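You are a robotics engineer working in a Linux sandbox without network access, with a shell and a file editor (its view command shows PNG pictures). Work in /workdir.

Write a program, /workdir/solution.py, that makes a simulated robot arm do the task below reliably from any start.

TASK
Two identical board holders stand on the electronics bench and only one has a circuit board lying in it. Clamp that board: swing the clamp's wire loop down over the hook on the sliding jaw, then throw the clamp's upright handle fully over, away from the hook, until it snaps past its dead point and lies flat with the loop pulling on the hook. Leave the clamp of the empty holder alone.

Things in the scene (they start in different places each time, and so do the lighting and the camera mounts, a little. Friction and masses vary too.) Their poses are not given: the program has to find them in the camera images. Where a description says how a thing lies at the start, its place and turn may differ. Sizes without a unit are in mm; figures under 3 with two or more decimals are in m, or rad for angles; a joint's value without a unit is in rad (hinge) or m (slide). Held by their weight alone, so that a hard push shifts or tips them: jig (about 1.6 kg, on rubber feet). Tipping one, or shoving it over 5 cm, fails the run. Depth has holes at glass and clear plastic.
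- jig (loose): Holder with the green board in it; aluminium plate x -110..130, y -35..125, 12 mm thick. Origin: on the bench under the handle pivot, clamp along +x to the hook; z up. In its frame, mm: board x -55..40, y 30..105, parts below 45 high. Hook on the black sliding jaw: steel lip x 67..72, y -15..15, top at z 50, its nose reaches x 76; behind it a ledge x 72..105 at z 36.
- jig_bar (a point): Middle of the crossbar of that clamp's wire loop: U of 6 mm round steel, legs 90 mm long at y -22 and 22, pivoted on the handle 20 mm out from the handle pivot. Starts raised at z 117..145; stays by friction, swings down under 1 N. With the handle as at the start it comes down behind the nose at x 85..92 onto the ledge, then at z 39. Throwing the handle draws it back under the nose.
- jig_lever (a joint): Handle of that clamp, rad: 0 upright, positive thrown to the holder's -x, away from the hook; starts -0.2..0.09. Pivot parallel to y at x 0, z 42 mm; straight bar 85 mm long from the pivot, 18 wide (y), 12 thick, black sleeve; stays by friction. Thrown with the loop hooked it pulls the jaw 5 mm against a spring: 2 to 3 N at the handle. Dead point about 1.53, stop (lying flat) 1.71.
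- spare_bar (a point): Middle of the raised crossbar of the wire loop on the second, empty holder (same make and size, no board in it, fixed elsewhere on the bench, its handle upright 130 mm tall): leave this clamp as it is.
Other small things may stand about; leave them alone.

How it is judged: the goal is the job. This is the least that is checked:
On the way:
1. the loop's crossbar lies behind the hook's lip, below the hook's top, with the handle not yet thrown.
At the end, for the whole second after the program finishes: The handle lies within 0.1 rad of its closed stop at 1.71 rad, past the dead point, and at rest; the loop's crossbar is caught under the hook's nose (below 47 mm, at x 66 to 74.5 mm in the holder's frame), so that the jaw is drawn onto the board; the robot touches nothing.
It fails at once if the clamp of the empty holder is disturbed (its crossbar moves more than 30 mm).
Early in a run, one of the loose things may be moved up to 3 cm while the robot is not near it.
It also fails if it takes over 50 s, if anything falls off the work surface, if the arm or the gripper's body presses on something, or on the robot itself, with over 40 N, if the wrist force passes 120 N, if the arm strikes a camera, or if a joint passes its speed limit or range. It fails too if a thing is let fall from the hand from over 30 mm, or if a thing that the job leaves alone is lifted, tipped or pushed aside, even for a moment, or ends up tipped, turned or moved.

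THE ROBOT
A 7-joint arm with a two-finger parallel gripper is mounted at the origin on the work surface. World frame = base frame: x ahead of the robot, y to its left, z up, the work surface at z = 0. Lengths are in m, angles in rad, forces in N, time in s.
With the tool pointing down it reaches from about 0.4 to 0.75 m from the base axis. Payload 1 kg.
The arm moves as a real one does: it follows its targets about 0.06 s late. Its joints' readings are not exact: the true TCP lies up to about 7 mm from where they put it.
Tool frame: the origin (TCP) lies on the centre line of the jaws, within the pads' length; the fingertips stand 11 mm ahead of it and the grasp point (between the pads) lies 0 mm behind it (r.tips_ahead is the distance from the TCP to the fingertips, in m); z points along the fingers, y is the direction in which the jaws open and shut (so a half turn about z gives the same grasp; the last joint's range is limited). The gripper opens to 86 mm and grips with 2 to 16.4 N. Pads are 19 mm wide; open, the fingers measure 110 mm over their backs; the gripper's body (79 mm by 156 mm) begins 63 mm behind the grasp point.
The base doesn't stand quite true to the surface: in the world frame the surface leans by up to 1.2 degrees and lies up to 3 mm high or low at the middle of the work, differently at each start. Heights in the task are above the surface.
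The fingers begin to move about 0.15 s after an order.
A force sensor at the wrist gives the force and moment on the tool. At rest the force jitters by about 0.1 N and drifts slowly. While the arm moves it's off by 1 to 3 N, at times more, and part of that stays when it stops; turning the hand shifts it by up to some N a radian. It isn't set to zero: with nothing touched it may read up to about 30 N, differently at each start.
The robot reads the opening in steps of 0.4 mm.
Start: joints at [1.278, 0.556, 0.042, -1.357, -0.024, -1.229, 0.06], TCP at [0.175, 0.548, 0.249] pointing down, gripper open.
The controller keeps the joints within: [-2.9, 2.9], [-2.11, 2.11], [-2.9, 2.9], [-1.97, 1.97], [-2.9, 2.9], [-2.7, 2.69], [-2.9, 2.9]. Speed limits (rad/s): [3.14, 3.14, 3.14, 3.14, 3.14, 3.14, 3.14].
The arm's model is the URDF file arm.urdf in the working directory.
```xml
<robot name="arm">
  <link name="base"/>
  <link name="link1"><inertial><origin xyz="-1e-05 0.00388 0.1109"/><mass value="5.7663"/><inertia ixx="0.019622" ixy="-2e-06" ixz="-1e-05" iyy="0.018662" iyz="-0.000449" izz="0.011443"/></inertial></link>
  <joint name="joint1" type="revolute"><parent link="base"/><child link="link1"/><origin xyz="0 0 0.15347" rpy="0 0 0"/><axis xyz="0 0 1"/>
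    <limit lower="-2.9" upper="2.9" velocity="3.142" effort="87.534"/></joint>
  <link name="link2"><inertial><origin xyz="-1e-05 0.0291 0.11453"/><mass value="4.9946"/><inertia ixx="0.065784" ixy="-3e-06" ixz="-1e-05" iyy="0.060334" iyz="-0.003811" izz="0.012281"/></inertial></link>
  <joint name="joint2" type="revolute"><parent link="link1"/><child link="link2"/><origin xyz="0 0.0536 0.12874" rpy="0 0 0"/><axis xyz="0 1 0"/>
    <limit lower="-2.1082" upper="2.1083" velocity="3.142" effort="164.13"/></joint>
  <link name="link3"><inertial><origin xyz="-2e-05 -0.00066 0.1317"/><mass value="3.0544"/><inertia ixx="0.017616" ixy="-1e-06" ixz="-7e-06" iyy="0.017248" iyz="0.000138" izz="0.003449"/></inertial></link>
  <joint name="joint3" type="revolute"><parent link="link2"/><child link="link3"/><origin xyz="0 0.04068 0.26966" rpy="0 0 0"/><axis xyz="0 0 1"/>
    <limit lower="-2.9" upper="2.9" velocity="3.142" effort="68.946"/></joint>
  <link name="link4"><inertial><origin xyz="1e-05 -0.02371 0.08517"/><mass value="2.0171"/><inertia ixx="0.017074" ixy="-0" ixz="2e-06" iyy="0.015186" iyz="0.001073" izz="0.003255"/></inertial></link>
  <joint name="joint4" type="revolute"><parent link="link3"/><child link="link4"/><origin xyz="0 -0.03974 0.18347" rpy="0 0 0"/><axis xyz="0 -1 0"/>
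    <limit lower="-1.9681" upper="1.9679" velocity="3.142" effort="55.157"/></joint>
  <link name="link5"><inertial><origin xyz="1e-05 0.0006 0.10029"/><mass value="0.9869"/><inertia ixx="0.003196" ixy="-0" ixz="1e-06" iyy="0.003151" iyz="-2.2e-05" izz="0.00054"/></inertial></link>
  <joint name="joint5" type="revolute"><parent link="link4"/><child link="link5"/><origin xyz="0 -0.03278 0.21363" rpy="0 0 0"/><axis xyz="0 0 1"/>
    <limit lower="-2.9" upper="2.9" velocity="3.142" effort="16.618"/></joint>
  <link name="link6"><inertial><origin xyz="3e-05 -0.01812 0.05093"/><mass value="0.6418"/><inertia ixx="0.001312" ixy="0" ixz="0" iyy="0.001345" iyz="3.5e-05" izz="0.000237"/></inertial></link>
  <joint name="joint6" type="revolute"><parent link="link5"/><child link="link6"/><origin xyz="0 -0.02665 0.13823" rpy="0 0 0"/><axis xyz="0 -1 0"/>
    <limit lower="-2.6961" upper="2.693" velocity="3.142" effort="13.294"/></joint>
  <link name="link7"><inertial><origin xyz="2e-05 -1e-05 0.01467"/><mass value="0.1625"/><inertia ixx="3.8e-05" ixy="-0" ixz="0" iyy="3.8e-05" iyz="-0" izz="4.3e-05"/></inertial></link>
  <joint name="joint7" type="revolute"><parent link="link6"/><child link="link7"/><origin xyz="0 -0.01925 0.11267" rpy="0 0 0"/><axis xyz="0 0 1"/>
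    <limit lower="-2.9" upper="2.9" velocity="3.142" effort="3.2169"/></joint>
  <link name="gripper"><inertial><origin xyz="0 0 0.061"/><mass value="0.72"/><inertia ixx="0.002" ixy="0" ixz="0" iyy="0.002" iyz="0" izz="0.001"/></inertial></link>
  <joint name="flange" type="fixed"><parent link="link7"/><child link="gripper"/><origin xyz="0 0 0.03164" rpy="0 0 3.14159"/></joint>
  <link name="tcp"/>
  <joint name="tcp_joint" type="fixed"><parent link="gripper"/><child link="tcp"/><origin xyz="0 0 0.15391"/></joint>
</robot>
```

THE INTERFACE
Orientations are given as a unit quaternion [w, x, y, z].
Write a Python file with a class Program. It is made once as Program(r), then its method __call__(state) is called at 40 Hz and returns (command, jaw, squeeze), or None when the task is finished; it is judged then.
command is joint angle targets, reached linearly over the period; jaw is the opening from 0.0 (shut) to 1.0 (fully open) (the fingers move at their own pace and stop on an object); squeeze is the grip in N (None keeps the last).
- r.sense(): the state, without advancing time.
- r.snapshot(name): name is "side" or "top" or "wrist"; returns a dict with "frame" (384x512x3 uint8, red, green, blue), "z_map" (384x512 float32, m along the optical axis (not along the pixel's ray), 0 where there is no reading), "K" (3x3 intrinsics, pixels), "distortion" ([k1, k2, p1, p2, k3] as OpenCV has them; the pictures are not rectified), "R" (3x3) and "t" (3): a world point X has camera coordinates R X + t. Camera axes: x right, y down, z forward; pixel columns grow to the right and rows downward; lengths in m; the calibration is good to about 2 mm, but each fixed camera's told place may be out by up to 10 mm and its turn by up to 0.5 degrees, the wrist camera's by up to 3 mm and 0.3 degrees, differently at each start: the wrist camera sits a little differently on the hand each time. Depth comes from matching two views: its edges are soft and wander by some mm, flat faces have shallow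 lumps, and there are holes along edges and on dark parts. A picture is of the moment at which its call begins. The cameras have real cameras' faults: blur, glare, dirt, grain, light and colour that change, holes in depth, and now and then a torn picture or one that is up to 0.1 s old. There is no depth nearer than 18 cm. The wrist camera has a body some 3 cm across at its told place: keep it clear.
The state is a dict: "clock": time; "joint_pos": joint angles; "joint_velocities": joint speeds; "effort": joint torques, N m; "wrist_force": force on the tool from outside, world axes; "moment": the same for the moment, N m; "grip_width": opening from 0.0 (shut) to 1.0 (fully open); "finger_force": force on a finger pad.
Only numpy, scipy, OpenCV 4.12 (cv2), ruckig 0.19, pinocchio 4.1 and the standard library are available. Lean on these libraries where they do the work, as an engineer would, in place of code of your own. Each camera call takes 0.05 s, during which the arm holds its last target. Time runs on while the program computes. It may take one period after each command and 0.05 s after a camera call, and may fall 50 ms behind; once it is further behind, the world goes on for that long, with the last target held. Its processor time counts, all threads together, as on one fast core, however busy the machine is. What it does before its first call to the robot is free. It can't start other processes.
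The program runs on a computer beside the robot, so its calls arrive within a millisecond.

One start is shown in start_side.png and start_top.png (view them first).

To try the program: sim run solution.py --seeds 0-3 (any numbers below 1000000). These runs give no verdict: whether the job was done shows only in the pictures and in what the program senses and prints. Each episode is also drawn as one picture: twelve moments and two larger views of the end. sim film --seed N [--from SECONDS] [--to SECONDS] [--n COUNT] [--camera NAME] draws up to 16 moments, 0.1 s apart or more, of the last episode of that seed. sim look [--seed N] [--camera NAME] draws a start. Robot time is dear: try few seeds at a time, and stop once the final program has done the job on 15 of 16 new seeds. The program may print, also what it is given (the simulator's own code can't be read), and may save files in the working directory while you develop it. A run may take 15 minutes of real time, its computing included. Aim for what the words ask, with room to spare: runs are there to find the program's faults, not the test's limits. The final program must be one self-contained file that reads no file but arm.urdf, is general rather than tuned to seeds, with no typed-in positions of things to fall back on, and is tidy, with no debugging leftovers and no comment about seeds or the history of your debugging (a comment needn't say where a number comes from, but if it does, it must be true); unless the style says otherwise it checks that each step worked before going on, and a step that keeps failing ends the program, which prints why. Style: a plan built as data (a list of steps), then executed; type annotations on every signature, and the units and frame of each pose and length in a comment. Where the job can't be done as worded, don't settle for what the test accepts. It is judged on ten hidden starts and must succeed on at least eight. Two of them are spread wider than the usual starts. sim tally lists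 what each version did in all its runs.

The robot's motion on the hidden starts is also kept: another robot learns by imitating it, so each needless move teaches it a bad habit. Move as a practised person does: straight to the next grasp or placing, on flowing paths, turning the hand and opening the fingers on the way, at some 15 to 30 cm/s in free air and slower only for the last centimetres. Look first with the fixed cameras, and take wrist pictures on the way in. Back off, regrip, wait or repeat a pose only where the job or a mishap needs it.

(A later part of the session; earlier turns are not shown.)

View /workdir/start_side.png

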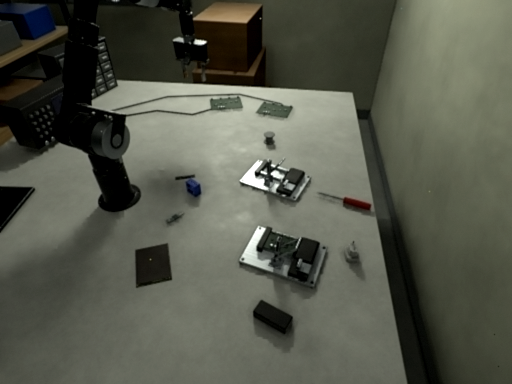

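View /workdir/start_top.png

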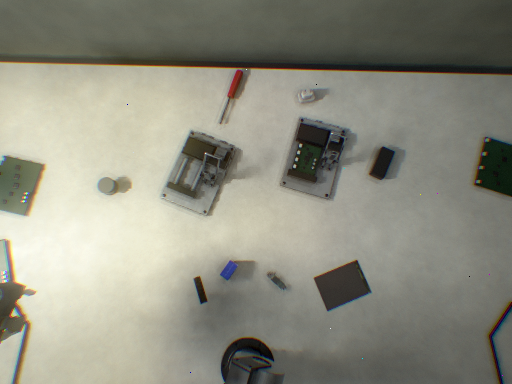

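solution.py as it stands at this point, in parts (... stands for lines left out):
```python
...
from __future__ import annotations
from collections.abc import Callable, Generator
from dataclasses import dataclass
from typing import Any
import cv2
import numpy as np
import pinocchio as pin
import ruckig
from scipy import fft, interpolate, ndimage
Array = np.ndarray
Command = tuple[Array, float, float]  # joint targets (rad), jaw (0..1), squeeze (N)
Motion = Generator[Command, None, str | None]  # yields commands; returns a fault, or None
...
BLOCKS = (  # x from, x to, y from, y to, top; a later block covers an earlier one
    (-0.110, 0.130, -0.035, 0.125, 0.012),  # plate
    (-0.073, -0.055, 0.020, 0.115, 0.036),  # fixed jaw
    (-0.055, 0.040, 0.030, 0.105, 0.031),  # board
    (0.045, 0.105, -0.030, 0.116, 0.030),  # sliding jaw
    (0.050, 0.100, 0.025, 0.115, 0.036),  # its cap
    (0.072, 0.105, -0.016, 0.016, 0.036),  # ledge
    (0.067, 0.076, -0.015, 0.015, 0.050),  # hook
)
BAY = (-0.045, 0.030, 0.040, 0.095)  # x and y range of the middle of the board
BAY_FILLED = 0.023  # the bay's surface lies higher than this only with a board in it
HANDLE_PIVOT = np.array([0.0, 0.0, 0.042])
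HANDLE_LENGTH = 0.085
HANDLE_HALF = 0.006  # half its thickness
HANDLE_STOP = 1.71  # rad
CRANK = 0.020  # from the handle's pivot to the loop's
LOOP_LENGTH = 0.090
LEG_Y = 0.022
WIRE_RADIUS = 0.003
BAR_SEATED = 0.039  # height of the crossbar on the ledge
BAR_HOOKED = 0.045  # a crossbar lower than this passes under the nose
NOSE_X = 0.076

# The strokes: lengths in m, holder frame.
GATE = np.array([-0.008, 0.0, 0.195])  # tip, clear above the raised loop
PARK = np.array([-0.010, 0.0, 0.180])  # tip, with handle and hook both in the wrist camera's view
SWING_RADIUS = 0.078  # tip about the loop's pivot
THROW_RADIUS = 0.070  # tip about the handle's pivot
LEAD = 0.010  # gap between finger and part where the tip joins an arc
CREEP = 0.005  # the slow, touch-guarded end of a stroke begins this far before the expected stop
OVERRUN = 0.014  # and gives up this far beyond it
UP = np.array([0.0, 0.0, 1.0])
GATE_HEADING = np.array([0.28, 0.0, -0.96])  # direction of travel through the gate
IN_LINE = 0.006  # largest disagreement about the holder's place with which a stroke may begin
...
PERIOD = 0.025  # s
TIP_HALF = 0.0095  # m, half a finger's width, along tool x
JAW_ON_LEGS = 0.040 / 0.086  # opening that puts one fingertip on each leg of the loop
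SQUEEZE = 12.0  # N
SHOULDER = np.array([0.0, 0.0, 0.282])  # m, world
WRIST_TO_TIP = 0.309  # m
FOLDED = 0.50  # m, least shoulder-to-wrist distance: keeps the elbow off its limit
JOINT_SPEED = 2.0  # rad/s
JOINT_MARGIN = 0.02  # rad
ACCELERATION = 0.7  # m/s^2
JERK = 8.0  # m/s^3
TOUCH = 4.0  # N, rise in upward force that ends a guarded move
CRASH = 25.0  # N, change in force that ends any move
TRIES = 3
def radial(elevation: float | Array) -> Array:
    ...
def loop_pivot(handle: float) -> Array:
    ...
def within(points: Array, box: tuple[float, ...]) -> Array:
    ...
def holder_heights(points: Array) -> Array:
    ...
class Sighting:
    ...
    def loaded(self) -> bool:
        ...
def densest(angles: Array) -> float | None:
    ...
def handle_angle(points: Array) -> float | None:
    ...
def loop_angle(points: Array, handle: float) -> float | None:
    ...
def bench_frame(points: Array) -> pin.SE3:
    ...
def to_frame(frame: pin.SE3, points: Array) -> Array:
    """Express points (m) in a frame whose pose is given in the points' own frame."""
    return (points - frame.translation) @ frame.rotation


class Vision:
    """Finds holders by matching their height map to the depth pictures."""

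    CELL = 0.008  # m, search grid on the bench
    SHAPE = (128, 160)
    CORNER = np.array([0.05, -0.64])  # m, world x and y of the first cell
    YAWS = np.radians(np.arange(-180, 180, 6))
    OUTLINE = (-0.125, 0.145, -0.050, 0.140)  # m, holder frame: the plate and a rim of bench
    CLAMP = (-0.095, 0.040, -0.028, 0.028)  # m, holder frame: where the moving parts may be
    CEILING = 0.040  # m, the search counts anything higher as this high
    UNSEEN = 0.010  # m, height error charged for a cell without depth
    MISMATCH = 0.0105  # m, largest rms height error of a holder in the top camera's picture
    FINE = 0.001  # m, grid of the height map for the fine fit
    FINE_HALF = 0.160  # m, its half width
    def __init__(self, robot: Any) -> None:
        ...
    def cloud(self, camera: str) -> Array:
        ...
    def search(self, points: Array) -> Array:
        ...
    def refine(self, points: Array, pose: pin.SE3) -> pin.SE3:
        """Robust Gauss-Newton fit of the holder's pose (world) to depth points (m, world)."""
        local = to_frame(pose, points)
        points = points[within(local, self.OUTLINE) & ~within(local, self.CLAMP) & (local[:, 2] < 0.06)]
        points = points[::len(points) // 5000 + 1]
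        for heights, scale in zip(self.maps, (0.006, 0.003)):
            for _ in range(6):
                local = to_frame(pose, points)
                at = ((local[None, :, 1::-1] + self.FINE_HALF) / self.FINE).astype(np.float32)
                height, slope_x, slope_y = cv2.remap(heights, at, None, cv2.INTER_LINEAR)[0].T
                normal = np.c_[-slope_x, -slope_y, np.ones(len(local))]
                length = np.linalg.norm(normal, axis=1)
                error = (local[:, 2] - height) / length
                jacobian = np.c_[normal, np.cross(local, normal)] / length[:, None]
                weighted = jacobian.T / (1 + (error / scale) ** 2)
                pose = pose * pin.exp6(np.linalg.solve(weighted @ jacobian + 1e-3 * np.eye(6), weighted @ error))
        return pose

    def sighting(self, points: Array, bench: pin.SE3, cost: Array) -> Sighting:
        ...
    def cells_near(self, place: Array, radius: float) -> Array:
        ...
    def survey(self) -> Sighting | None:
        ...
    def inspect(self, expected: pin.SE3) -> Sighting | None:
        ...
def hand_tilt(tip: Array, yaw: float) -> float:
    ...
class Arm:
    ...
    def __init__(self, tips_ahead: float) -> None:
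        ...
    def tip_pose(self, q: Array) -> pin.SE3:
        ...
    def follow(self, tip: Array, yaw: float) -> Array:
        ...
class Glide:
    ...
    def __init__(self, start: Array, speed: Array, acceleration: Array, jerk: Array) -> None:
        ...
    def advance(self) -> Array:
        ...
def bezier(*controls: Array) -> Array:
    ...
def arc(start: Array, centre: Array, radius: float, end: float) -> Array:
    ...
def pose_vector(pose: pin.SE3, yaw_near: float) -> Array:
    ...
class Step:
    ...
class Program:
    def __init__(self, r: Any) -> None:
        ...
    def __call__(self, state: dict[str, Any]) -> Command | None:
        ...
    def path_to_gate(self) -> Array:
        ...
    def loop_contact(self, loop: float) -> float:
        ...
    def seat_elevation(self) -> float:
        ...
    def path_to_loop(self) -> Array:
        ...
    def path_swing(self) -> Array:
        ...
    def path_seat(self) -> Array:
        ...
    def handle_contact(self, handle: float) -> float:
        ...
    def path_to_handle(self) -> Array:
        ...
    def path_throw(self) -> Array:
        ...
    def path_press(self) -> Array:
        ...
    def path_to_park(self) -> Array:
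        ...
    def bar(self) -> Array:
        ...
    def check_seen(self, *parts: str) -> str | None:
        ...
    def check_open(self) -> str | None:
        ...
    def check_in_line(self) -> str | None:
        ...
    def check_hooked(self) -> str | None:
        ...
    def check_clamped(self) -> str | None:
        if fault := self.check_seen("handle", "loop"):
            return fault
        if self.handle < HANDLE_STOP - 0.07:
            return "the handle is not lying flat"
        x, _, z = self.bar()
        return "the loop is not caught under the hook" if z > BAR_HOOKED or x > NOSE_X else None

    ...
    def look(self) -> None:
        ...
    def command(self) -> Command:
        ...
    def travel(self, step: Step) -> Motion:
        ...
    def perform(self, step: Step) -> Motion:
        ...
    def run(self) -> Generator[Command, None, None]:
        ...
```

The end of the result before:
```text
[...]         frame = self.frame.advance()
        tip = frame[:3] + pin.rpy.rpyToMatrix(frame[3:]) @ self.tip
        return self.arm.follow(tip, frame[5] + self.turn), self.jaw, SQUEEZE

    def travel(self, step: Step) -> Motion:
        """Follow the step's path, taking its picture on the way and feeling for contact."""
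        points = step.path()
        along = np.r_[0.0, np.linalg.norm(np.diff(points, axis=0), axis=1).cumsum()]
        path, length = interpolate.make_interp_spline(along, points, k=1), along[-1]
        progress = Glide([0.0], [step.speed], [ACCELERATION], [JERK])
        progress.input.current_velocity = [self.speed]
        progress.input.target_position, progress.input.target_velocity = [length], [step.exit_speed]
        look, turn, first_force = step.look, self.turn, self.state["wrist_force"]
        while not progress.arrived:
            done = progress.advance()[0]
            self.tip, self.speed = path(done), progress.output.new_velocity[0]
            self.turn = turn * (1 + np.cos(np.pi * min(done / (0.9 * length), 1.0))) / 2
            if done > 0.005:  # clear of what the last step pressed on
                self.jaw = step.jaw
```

```bash
cd /workdir; python - <<'E'
import pickle,glob,numpy as np
for i,f in enumerate(sorted(glob.glob('data/r*.pkl'))[-6:]):
    L,_=pickle.load(open(f,'rb')); F=np.array([l[0]['wrist_force'] for l in L]); F-=F[0]
    m=[l[1] in('throw handle','press handle','withdraw') for l in L]
    print(L[-1][0]['clock'], 'max horiz',np.linalg.norm(F[m,:2],axis=1).max().round(1))
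E
sim film --seed 25 --from 6.2 --to 7.7 --n 16 --camera wrist
```

```text
7.9 max horiz 3.2
7.925 max horiz 4.3
9.15 max horiz 4.3
9.1 max horiz 3.6
8.325 max horiz 3.9
7.625 max horiz 2.7
picture: /workdir/pics/part_2_25.png
```

View /workdir/pics/part_2_25.png

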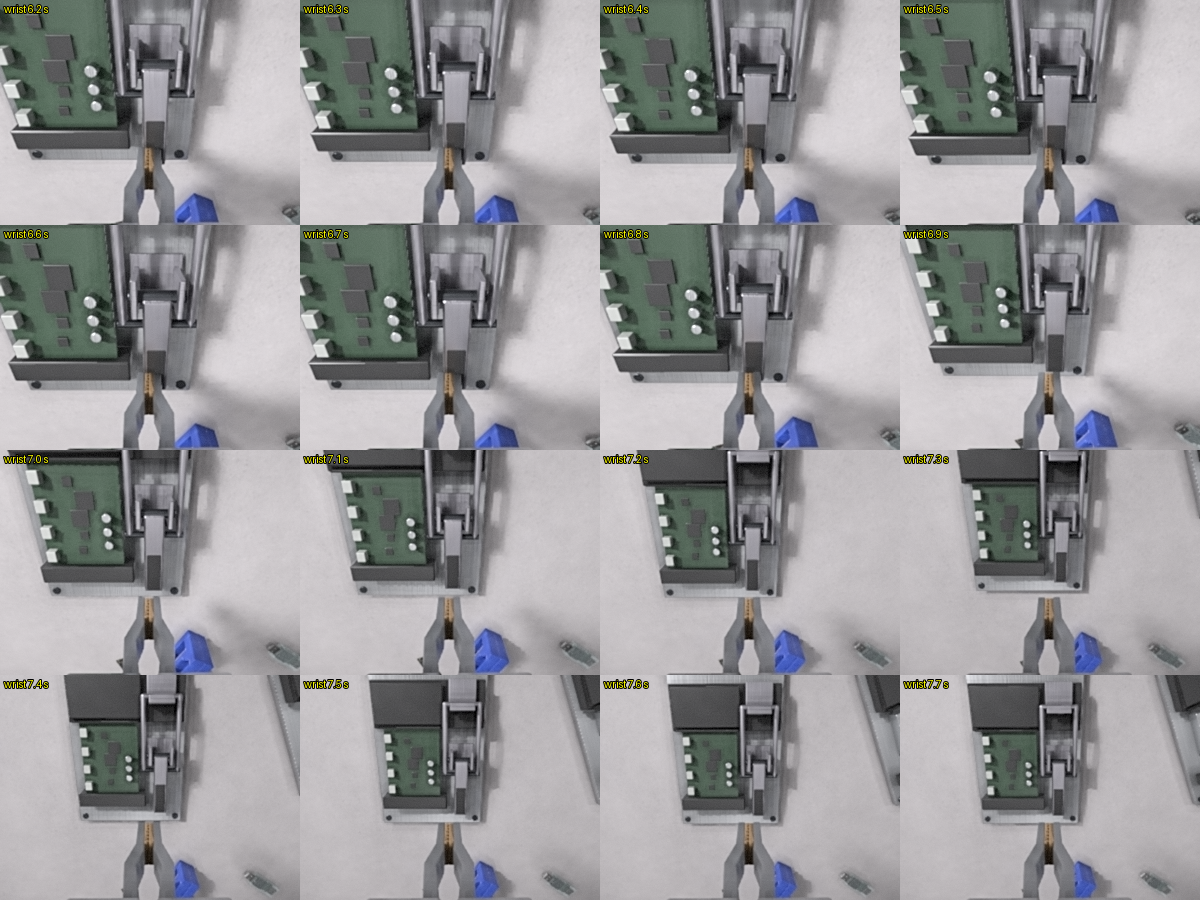

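```bash
cd /workdir; python - <<'E'
s=open('solution.py').read()
def rep(a,b):
    global s
    assert s.count(a)==1,a; s=s.replace(a,b)
rep("NOSE_X = 0.076\n","BAR_CAUGHT = 0.047  # with the handle thrown, a crossbar lower than this is under the nose\nNOSE_X = 0.076\n")
rep("if z > BAR_HOOKED or x > NOSE_X","if z > BAR_CAUGHT or x > NOSE_X")
rep("MISMATCH = 0.0105","MISMATCH = 0.0097")
rep("        points = points[::len(points) // 5000 + 1]\n","        if len(points) < 100:\n            return pose\n        points = points[::len(points) // 5000 + 1]\n")
rep("CLAMP = (","CLAMP = (")
open('solution.py','w').write(s)
E
sed -n '/def travel/,$p' solution.py; sim run solution.py --seeds 100-115
```

```text
    def travel(self, step: Step) -> Motion:
        """Follow the step's path, taking its picture on the way and feeling for contact."""
        points = step.path()
        along = np.r_[0.0, np.linalg.norm(np.diff(points, axis=0), axis=1).cumsum()]
        path, length = interpolate.make_interp_spline(along, points, k=1), along[-1]
        progress = Glide([0.0], [step.speed], [ACCELERATION], [JERK])
        progress.input.current_velocity = [self.speed]
        progress.input.target_position, progress.input.target_velocity = [length], [step.exit_speed]
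        look, turn, first_force = step.look, self.turn, self.state["wrist_force"]
        while not progress.arrived:
            done = progress.advance()[0]
            self.tip, self.speed = path(done), progress.output.new_velocity[0]
            self.turn = turn * (1 + np.cos(np.pi * min(done / (0.9 * length), 1.0))) / 2
            if done > 0.005:  # clear of what the last step pressed on
                self.jaw = step.jaw
            yield self.command()
            force = self.state["wrist_force"]
            if step.touch and force[2] - first_force[2] > TOUCH:
                self.speed = 0.0
                return None
            if done > 0.01 and np.linalg.norm(force - self.free_force) > CRASH:
                self.speed = 0.0
                return "the hand ran into something"
            if look is not None and (progress.arrived or length - done < look):
                look = None
                self.look()
                if step.check():
                    progress.input.target_velocity = [0.0]
        return "the fingers met nothing" if step.touch else None

    def perform(self, step: Step) -> Motion:
        """Carry out a step; if its check fails, look again at rest before believing it."""
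        if fault := (yield from self.travel(step)):
            return fault
        for _ in range(TRIES):
            if step.check() is None:
                return None
            self.speed = 0.0
            yield self.command()
            while not self.frame.arrived:
                yield self.command()
            self.look()
        return step.check()

    def run(self) -> Generator[Command, None, None]:
        """Find the holder with the top camera, then work through the plan."""
        found = next(filter(None, (self.vision.survey() for _ in range(2 * TRIES))), None)
        if found is None:
            print("Stopped: the top camera shows no holder with a board in it.")
            return
        self.holder, self.free_force = found.pose, self.state["wrist_force"]
        self.arm.q = np.array(self.state["joint_pos"])
        hand = self.arm.tip_pose(self.arm.q)
        frame = pose_vector(self.holder, 0.0)
        self.frame = Glide(frame, *(np.repeat(limit, 3) for limit in ((0.15, 0.5), (0.6, 3.0), (6.0, 30.0))))
        self.tip = self.holder.actInv(hand.translation)
        self.turn = pose_vector(hand, frame[5])[5] - frame[5]

        names = [step.name for step in self.plan]
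        index = failures = 0
        while index < len(self.plan):
            step = self.plan[index]
            fault = yield from self.perform(step)
            if fault is None:
                index += 1
                continue
            failures += 1
            print(f"Step '{step.name}' failed: {fault}.")
            if failures == TRIES:
                print("Stopped: the job keeps failing.")
                return
            index = names.index(step.redo)
        print(f"Clamped: handle at {self.handle:.2f} rad, loop under the hook.")
seed 100: ran (9.6 s)
  peaks (forces smoothed over 0.04 s; joint_speed as a share of its limit): {'wrist_N': 8.3, 'joint_speed': 0.19}
  printed:
    Clamped: handle at 1.71 rad, loop under the hook.
seed 101: ran (9.52 s)
  peaks (forces smoothed over 0.04 s; joint_speed as a share of its limit): {'wrist_N': 9.11, 'joint_speed': 0.2}
  printed:
    Clamped: handle at 1.71 rad, loop under the hook.
seed 102: ran (8.72 s)
  peaks (forces smoothed over 0.04 s; joint_speed as a share of its limit): {'wrist_N': 8.31, 'joint_speed': 0.19}
  printed:
    Clamped: handle at 1.71 rad, loop under the hook.
seed 103: ran (10.47 s)
  peaks (forces smoothed over 0.04 s; joint_speed as a share of its limit): {'wrist_N': 11.07, 'joint_speed': 0.21}
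  printed:
    Clamped: handle at 1.71 rad, loop under the hook.
seed 104: ran (9.0 s)
  peaks (forces smoothed over 0.04 s; joint_speed as a share of its limit): {'wrist_N': 7.38, 'joint_speed': 0.24}
  printed:
    Clamped: handle at 1.71 rad, loop under the hook.
seed 105: ran (8.87 s)
  peaks (forces smoothed over 0.04 s; joint_speed as a share of its limit): {'wrist_N': 9.32, 'joint_speed': 0.21}
  printed:
    Clamped: handle at 1.72 rad, loop under the hook.
seed 106: ran (10.35 s)
  peaks (forces smoothed over 0.04 s; joint_speed as a share of its limit): {'wrist_N': 11.27, 'joint_speed': 0.2}
  printed:
    Clamped: handle at 1.71 rad, loop under the hook.
seed 107: ran (10.0 s)
  peaks (forces smoothed over 0.04 s; joint_speed as a share of its limit): {'wrist_N': 11.06, 'joint_speed': 0.19}
  printed:
    Clamped: handle at 1.72 rad, loop under the hook.
seed 108: ran (9.05 s)
  peaks (forces smoothed over 0.04 s; joint_speed as a share of its limit): {'wrist_N': 9.64, 'joint_speed': 0.18}
  printed:
    Clamped: handle at 1.71 rad, loop under the hook.
seed 109: ran (10.55 s)
  peaks (forces smoothed over 0.04 s; joint_speed as a share of its limit): {'wrist_N': 8.19, 'joint_speed': 0.2}
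  printed:
    Clamped: handle at 1.72 rad, loop under the hook.
seed 110: ran (10.2 s)
  peaks (forces smoothed over 0.04 s; joint_speed as a share of its limit): {'wrist_N': 9.84, 'joint_speed': 0.22}
  printed:
    Clamped: handle at 1.72 rad, loop under the hook.
seed 111: ran (9.45 s)
  peaks (forces smoothed over 0.04 s; joint_speed as a share of its limit): {'wrist_N': 7.82, 'joint_speed': 0.2}
  printed:
    Clamped: handle at 1.71 rad, loop under the hook.
seed 112: ran (8.9 s)
  peaks (forces smoothed over 0.04 s; joint_speed as a share of its limit): {'wrist_N': 9.93, 'joint_speed': 0.27}
  printed:
    Clamped: handle at 1.71 rad, loop under the hook.
seed 113: ran (9.4 s)
  peaks (forces smoothed over 0.04 s; joint_speed as a share of its limit): {'wrist_N': 7.23, 'joint_speed': 0.21}
  printed:
    Clamped: handle at 1.71 rad, loop under the hook.
seed 114: ran (10.12 s)
  peaks (forces smoothed over 0.04 s; joint_speed as a share of its limit): {'wrist_N': 10.72, 'joint_speed': 0.22}
  printed:
    Clamped: handle at 1.71 rad, loop under the hook.
seed 115: ran (9.9 s)
  peaks (forces smoothed over 0.04 s; joint_speed as a share of its limit): {'wrist_N': 9.98, 'joint_speed': 0.22}
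  printed:
    Clamped: handle at 1.71 rad, loop under the hook.
seed 100 drawn, picture: /workdir/pics/film_45_100.png
seed 101 drawn, picture: /workdir/pics/film_45_101.png
seed 102 drawn, picture: /workdir/pics/film_45_102.png
seed 103 drawn, picture: /workdir/pics/film_45_103.png
seed 104 drawn, picture: /workdir/pics/film_45_104.png
seed 105 drawn, picture: /workdir/pics/film_45_105.png
seed 106 drawn, picture: /workdir/pics/film_45_106.png
seed 107 drawn, picture: /workdir/pics/film_45_107.png
seed 108 drawn, picture: /workdir/pics/film_45_108.png
seed 109 drawn, picture: /workdir/pics/film_45_109.png
seed 110 drawn, picture: /workdir/pics/film_45_110.png
seed 111 drawn, picture: /workdir/pics/film_45_111.png
seed 112 drawn, picture: /workdir/pics/film_45_112.png
seed 113 drawn, picture: /workdir/pics/film_45_113.png
seed 114 drawn, picture: /workdir/pics/film_45_114.png
seed 115 drawn, picture: /workdir/pics/film_45_115.png
16 run
```

```bash
cd /workdir; python - <<'E'
import cv2,numpy as np
I=[cv2.imread(f'pics/film_45_{s}.png') for s in range(100,116)]
g=lambda L:np.vstack([np.hstack(L[i:i+4]) for i in range(0,16,4)])
cv2.imwrite('pics/endw.png',g([cv2.resize(i[675:1025,120:470],None,fx=1.3,fy=1.3) for i in I]))
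cv2.imwrite('pics/endt.png',g([cv2.resize(i[740:1020,720:1090],None,fx=1.3,fy=1.3) for i in I]))
E
sim tally
```

View /workdir/pics/endw.png

View /workdir/pics/endt.png

```text
version 1, dev/grab.py: 1 runs, on seeds 0; peak wrist force 0 N, highest fall 0 mm, largest shift of a thing to be left alone 0 mm
version 2, dev/grab.py: 11 runs, on seeds 1-11; peak wrist force 1 N, highest fall 0 mm, largest shift of a thing to be left alone 0 mm
version 3, dev/look.py: 1 runs, on seeds 0; peak wrist force 2 N, highest fall 0 mm, largest shift of a thing to be left alone 0 mm
version 4, dev/look.py: 1 runs, on seeds 0; peak wrist force 1 N, highest fall 0 mm, largest shift of a thing to be left alone 0 mm
version 5, dev/logged.py: 1 runs, on seeds 0; peak wrist force 8 N, highest fall 0 mm, largest shift of a thing to be left alone 0 mm
version 6, dev/logged.py: 4 runs, on seeds 0-3; peak wrist force 11 N, highest fall 0 mm, largest shift of a thing to be left alone 0 mm
version 7, dev/injected.py: 1 runs, on seeds 2; peak wrist force 10 N, highest fall 0 mm, largest shift of a thing to be left alone 0 mm
version 8, dev/injected.py: 1 runs, on seeds 3; peak wrist force 10 N, highest fall 0 mm, largest shift of a thing to be left alone 0 mm
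version 9, dev/injected.py: 1 runs, on seeds 2; peak wrist force 10 N, highest fall 0 mm, largest shift of a thing to be left alone 0 mm
version 10, dev/injected.py: 1 runs, on seeds 3; peak wrist force 11 N, highest fall 0 mm, largest shift of a thing to be left alone 0 mm
version 11, dev/logged.py: 6 runs, on seeds 20-25; peak wrist force 11 N, highest fall 0 mm, largest shift of a thing to be left alone 0 mm
version 12, solution.py as it stands: 16 runs, on seeds 100-115; peak wrist force 11 N, highest fall 0 mm, largest shift of a thing to be left alone 0 mm
```

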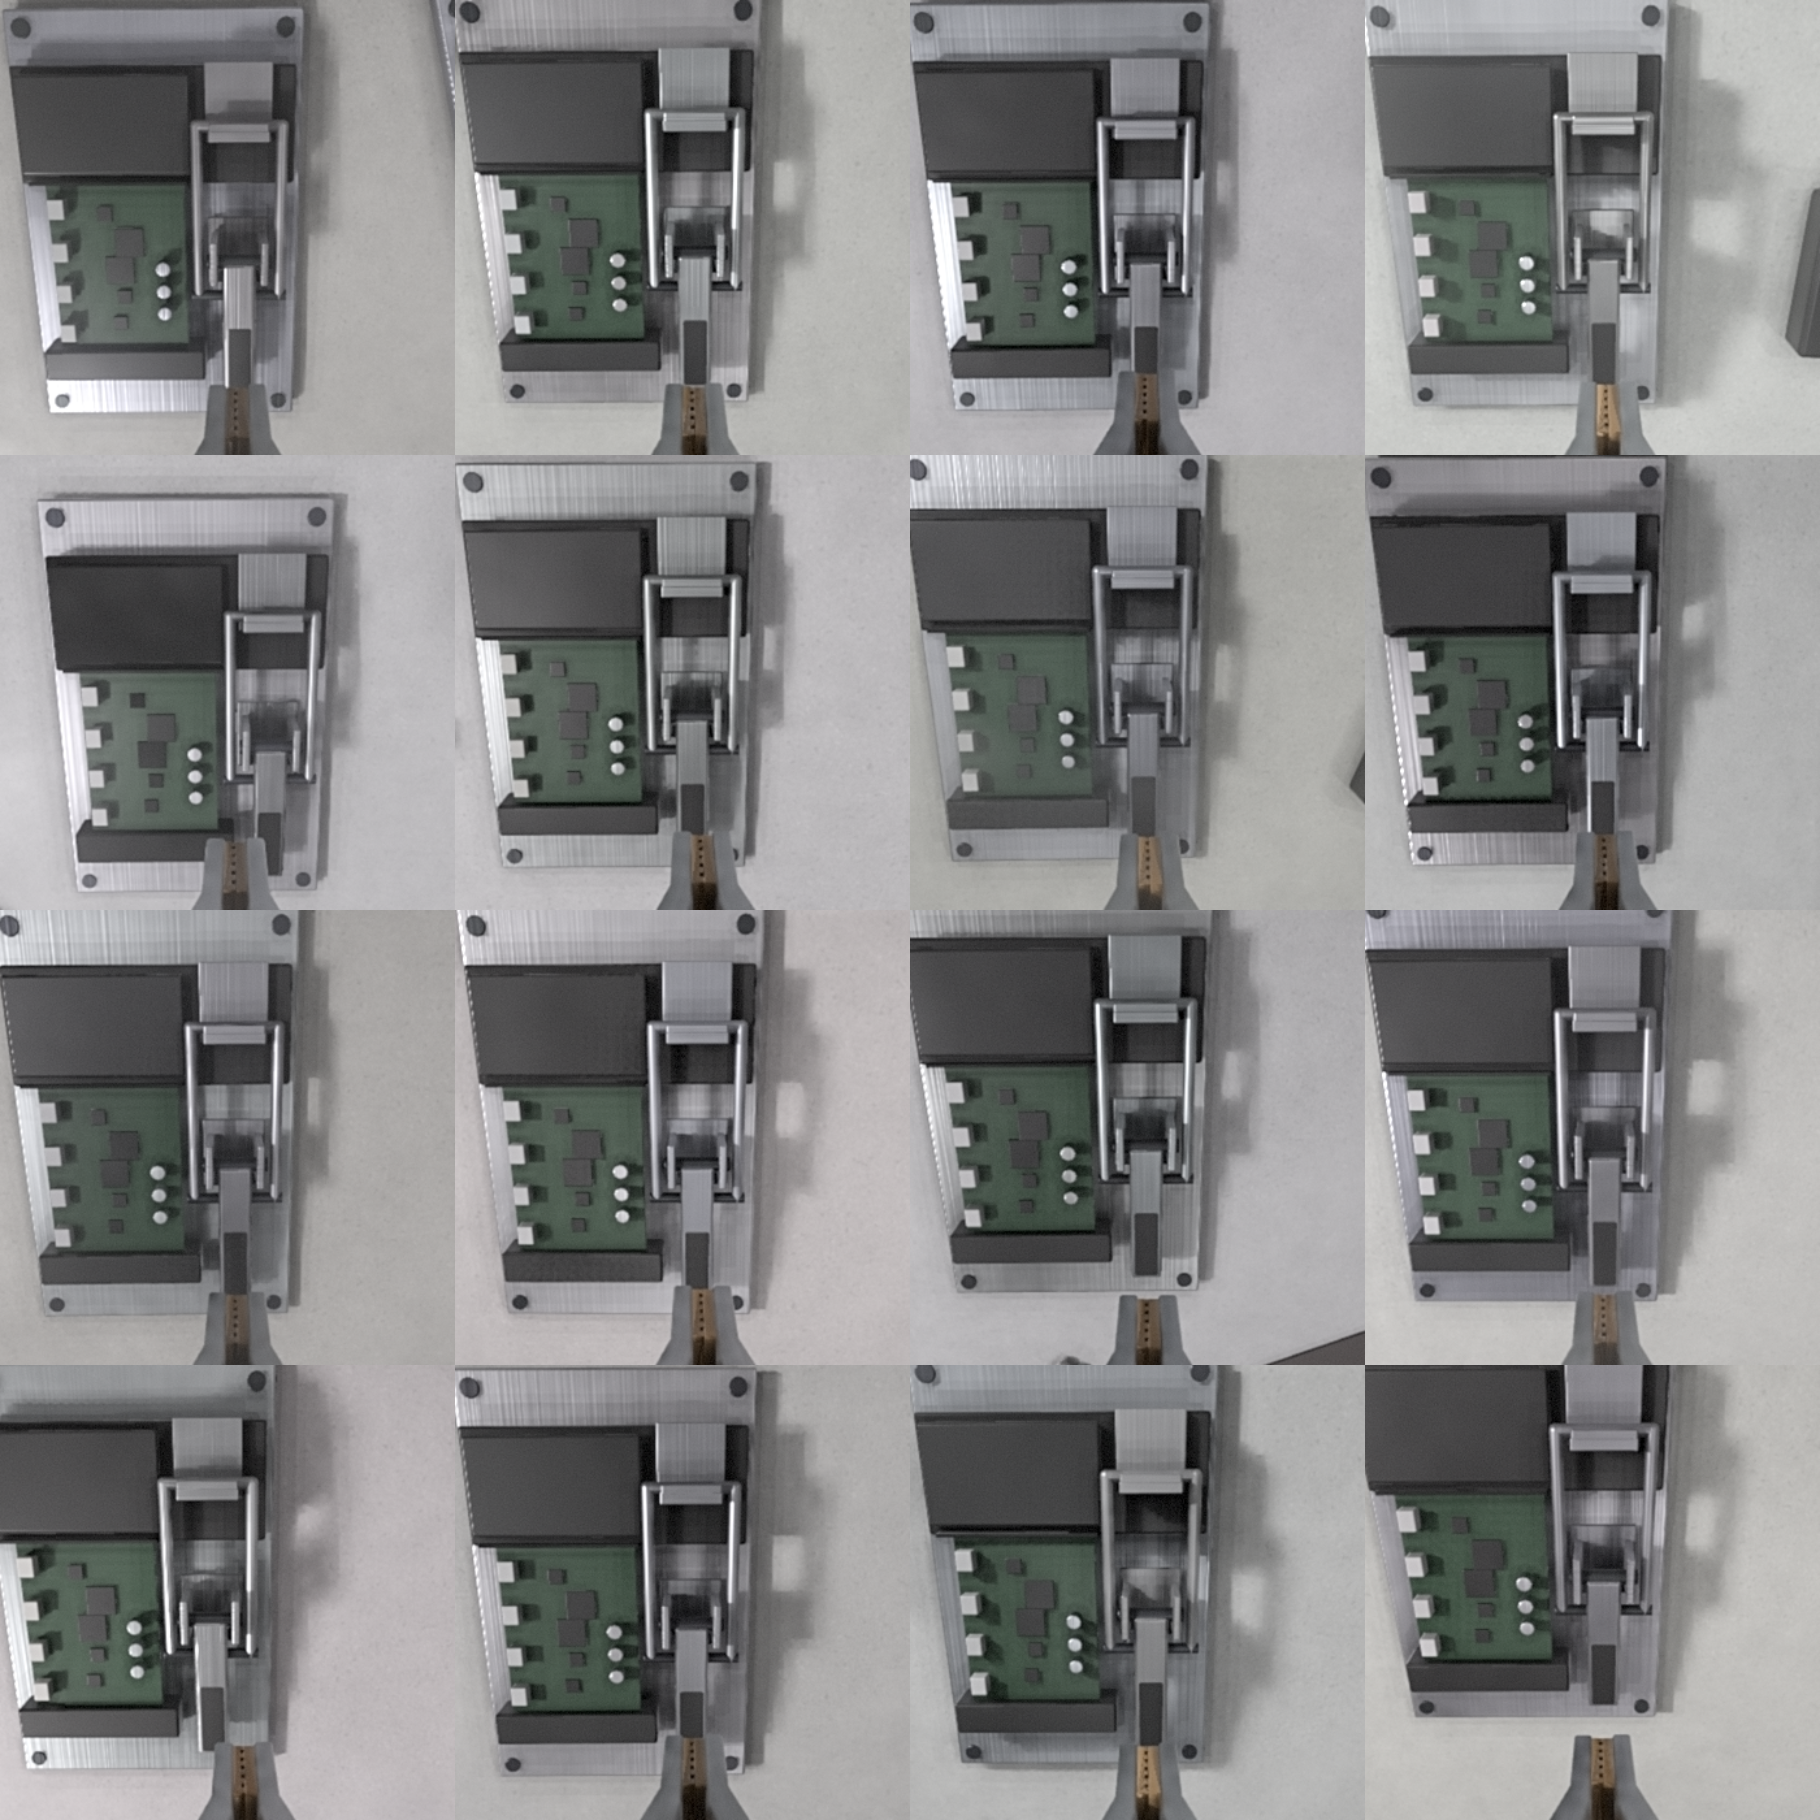

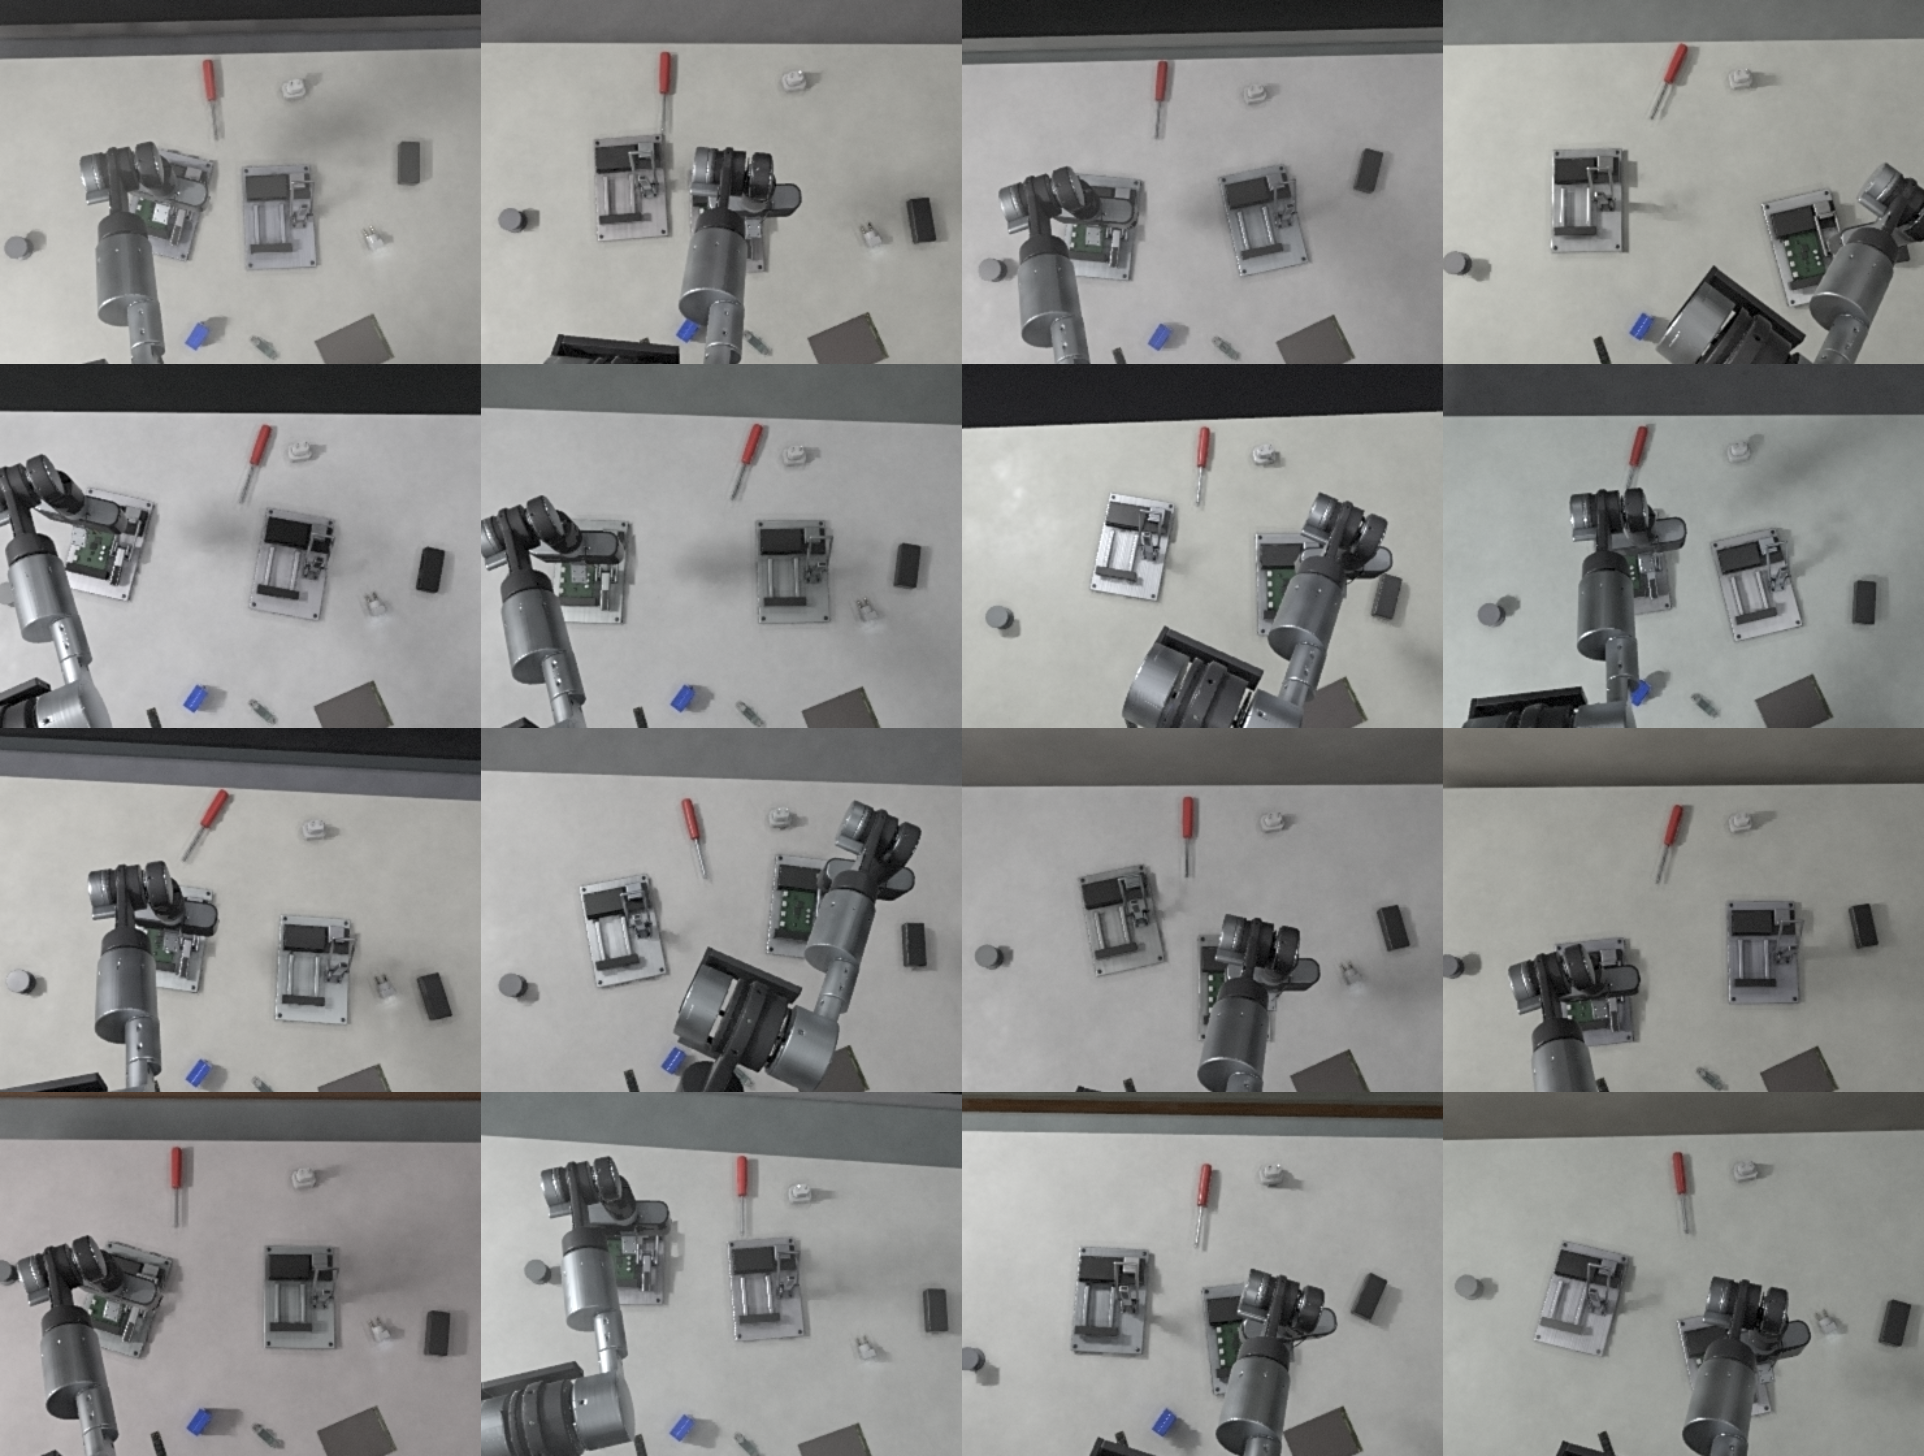

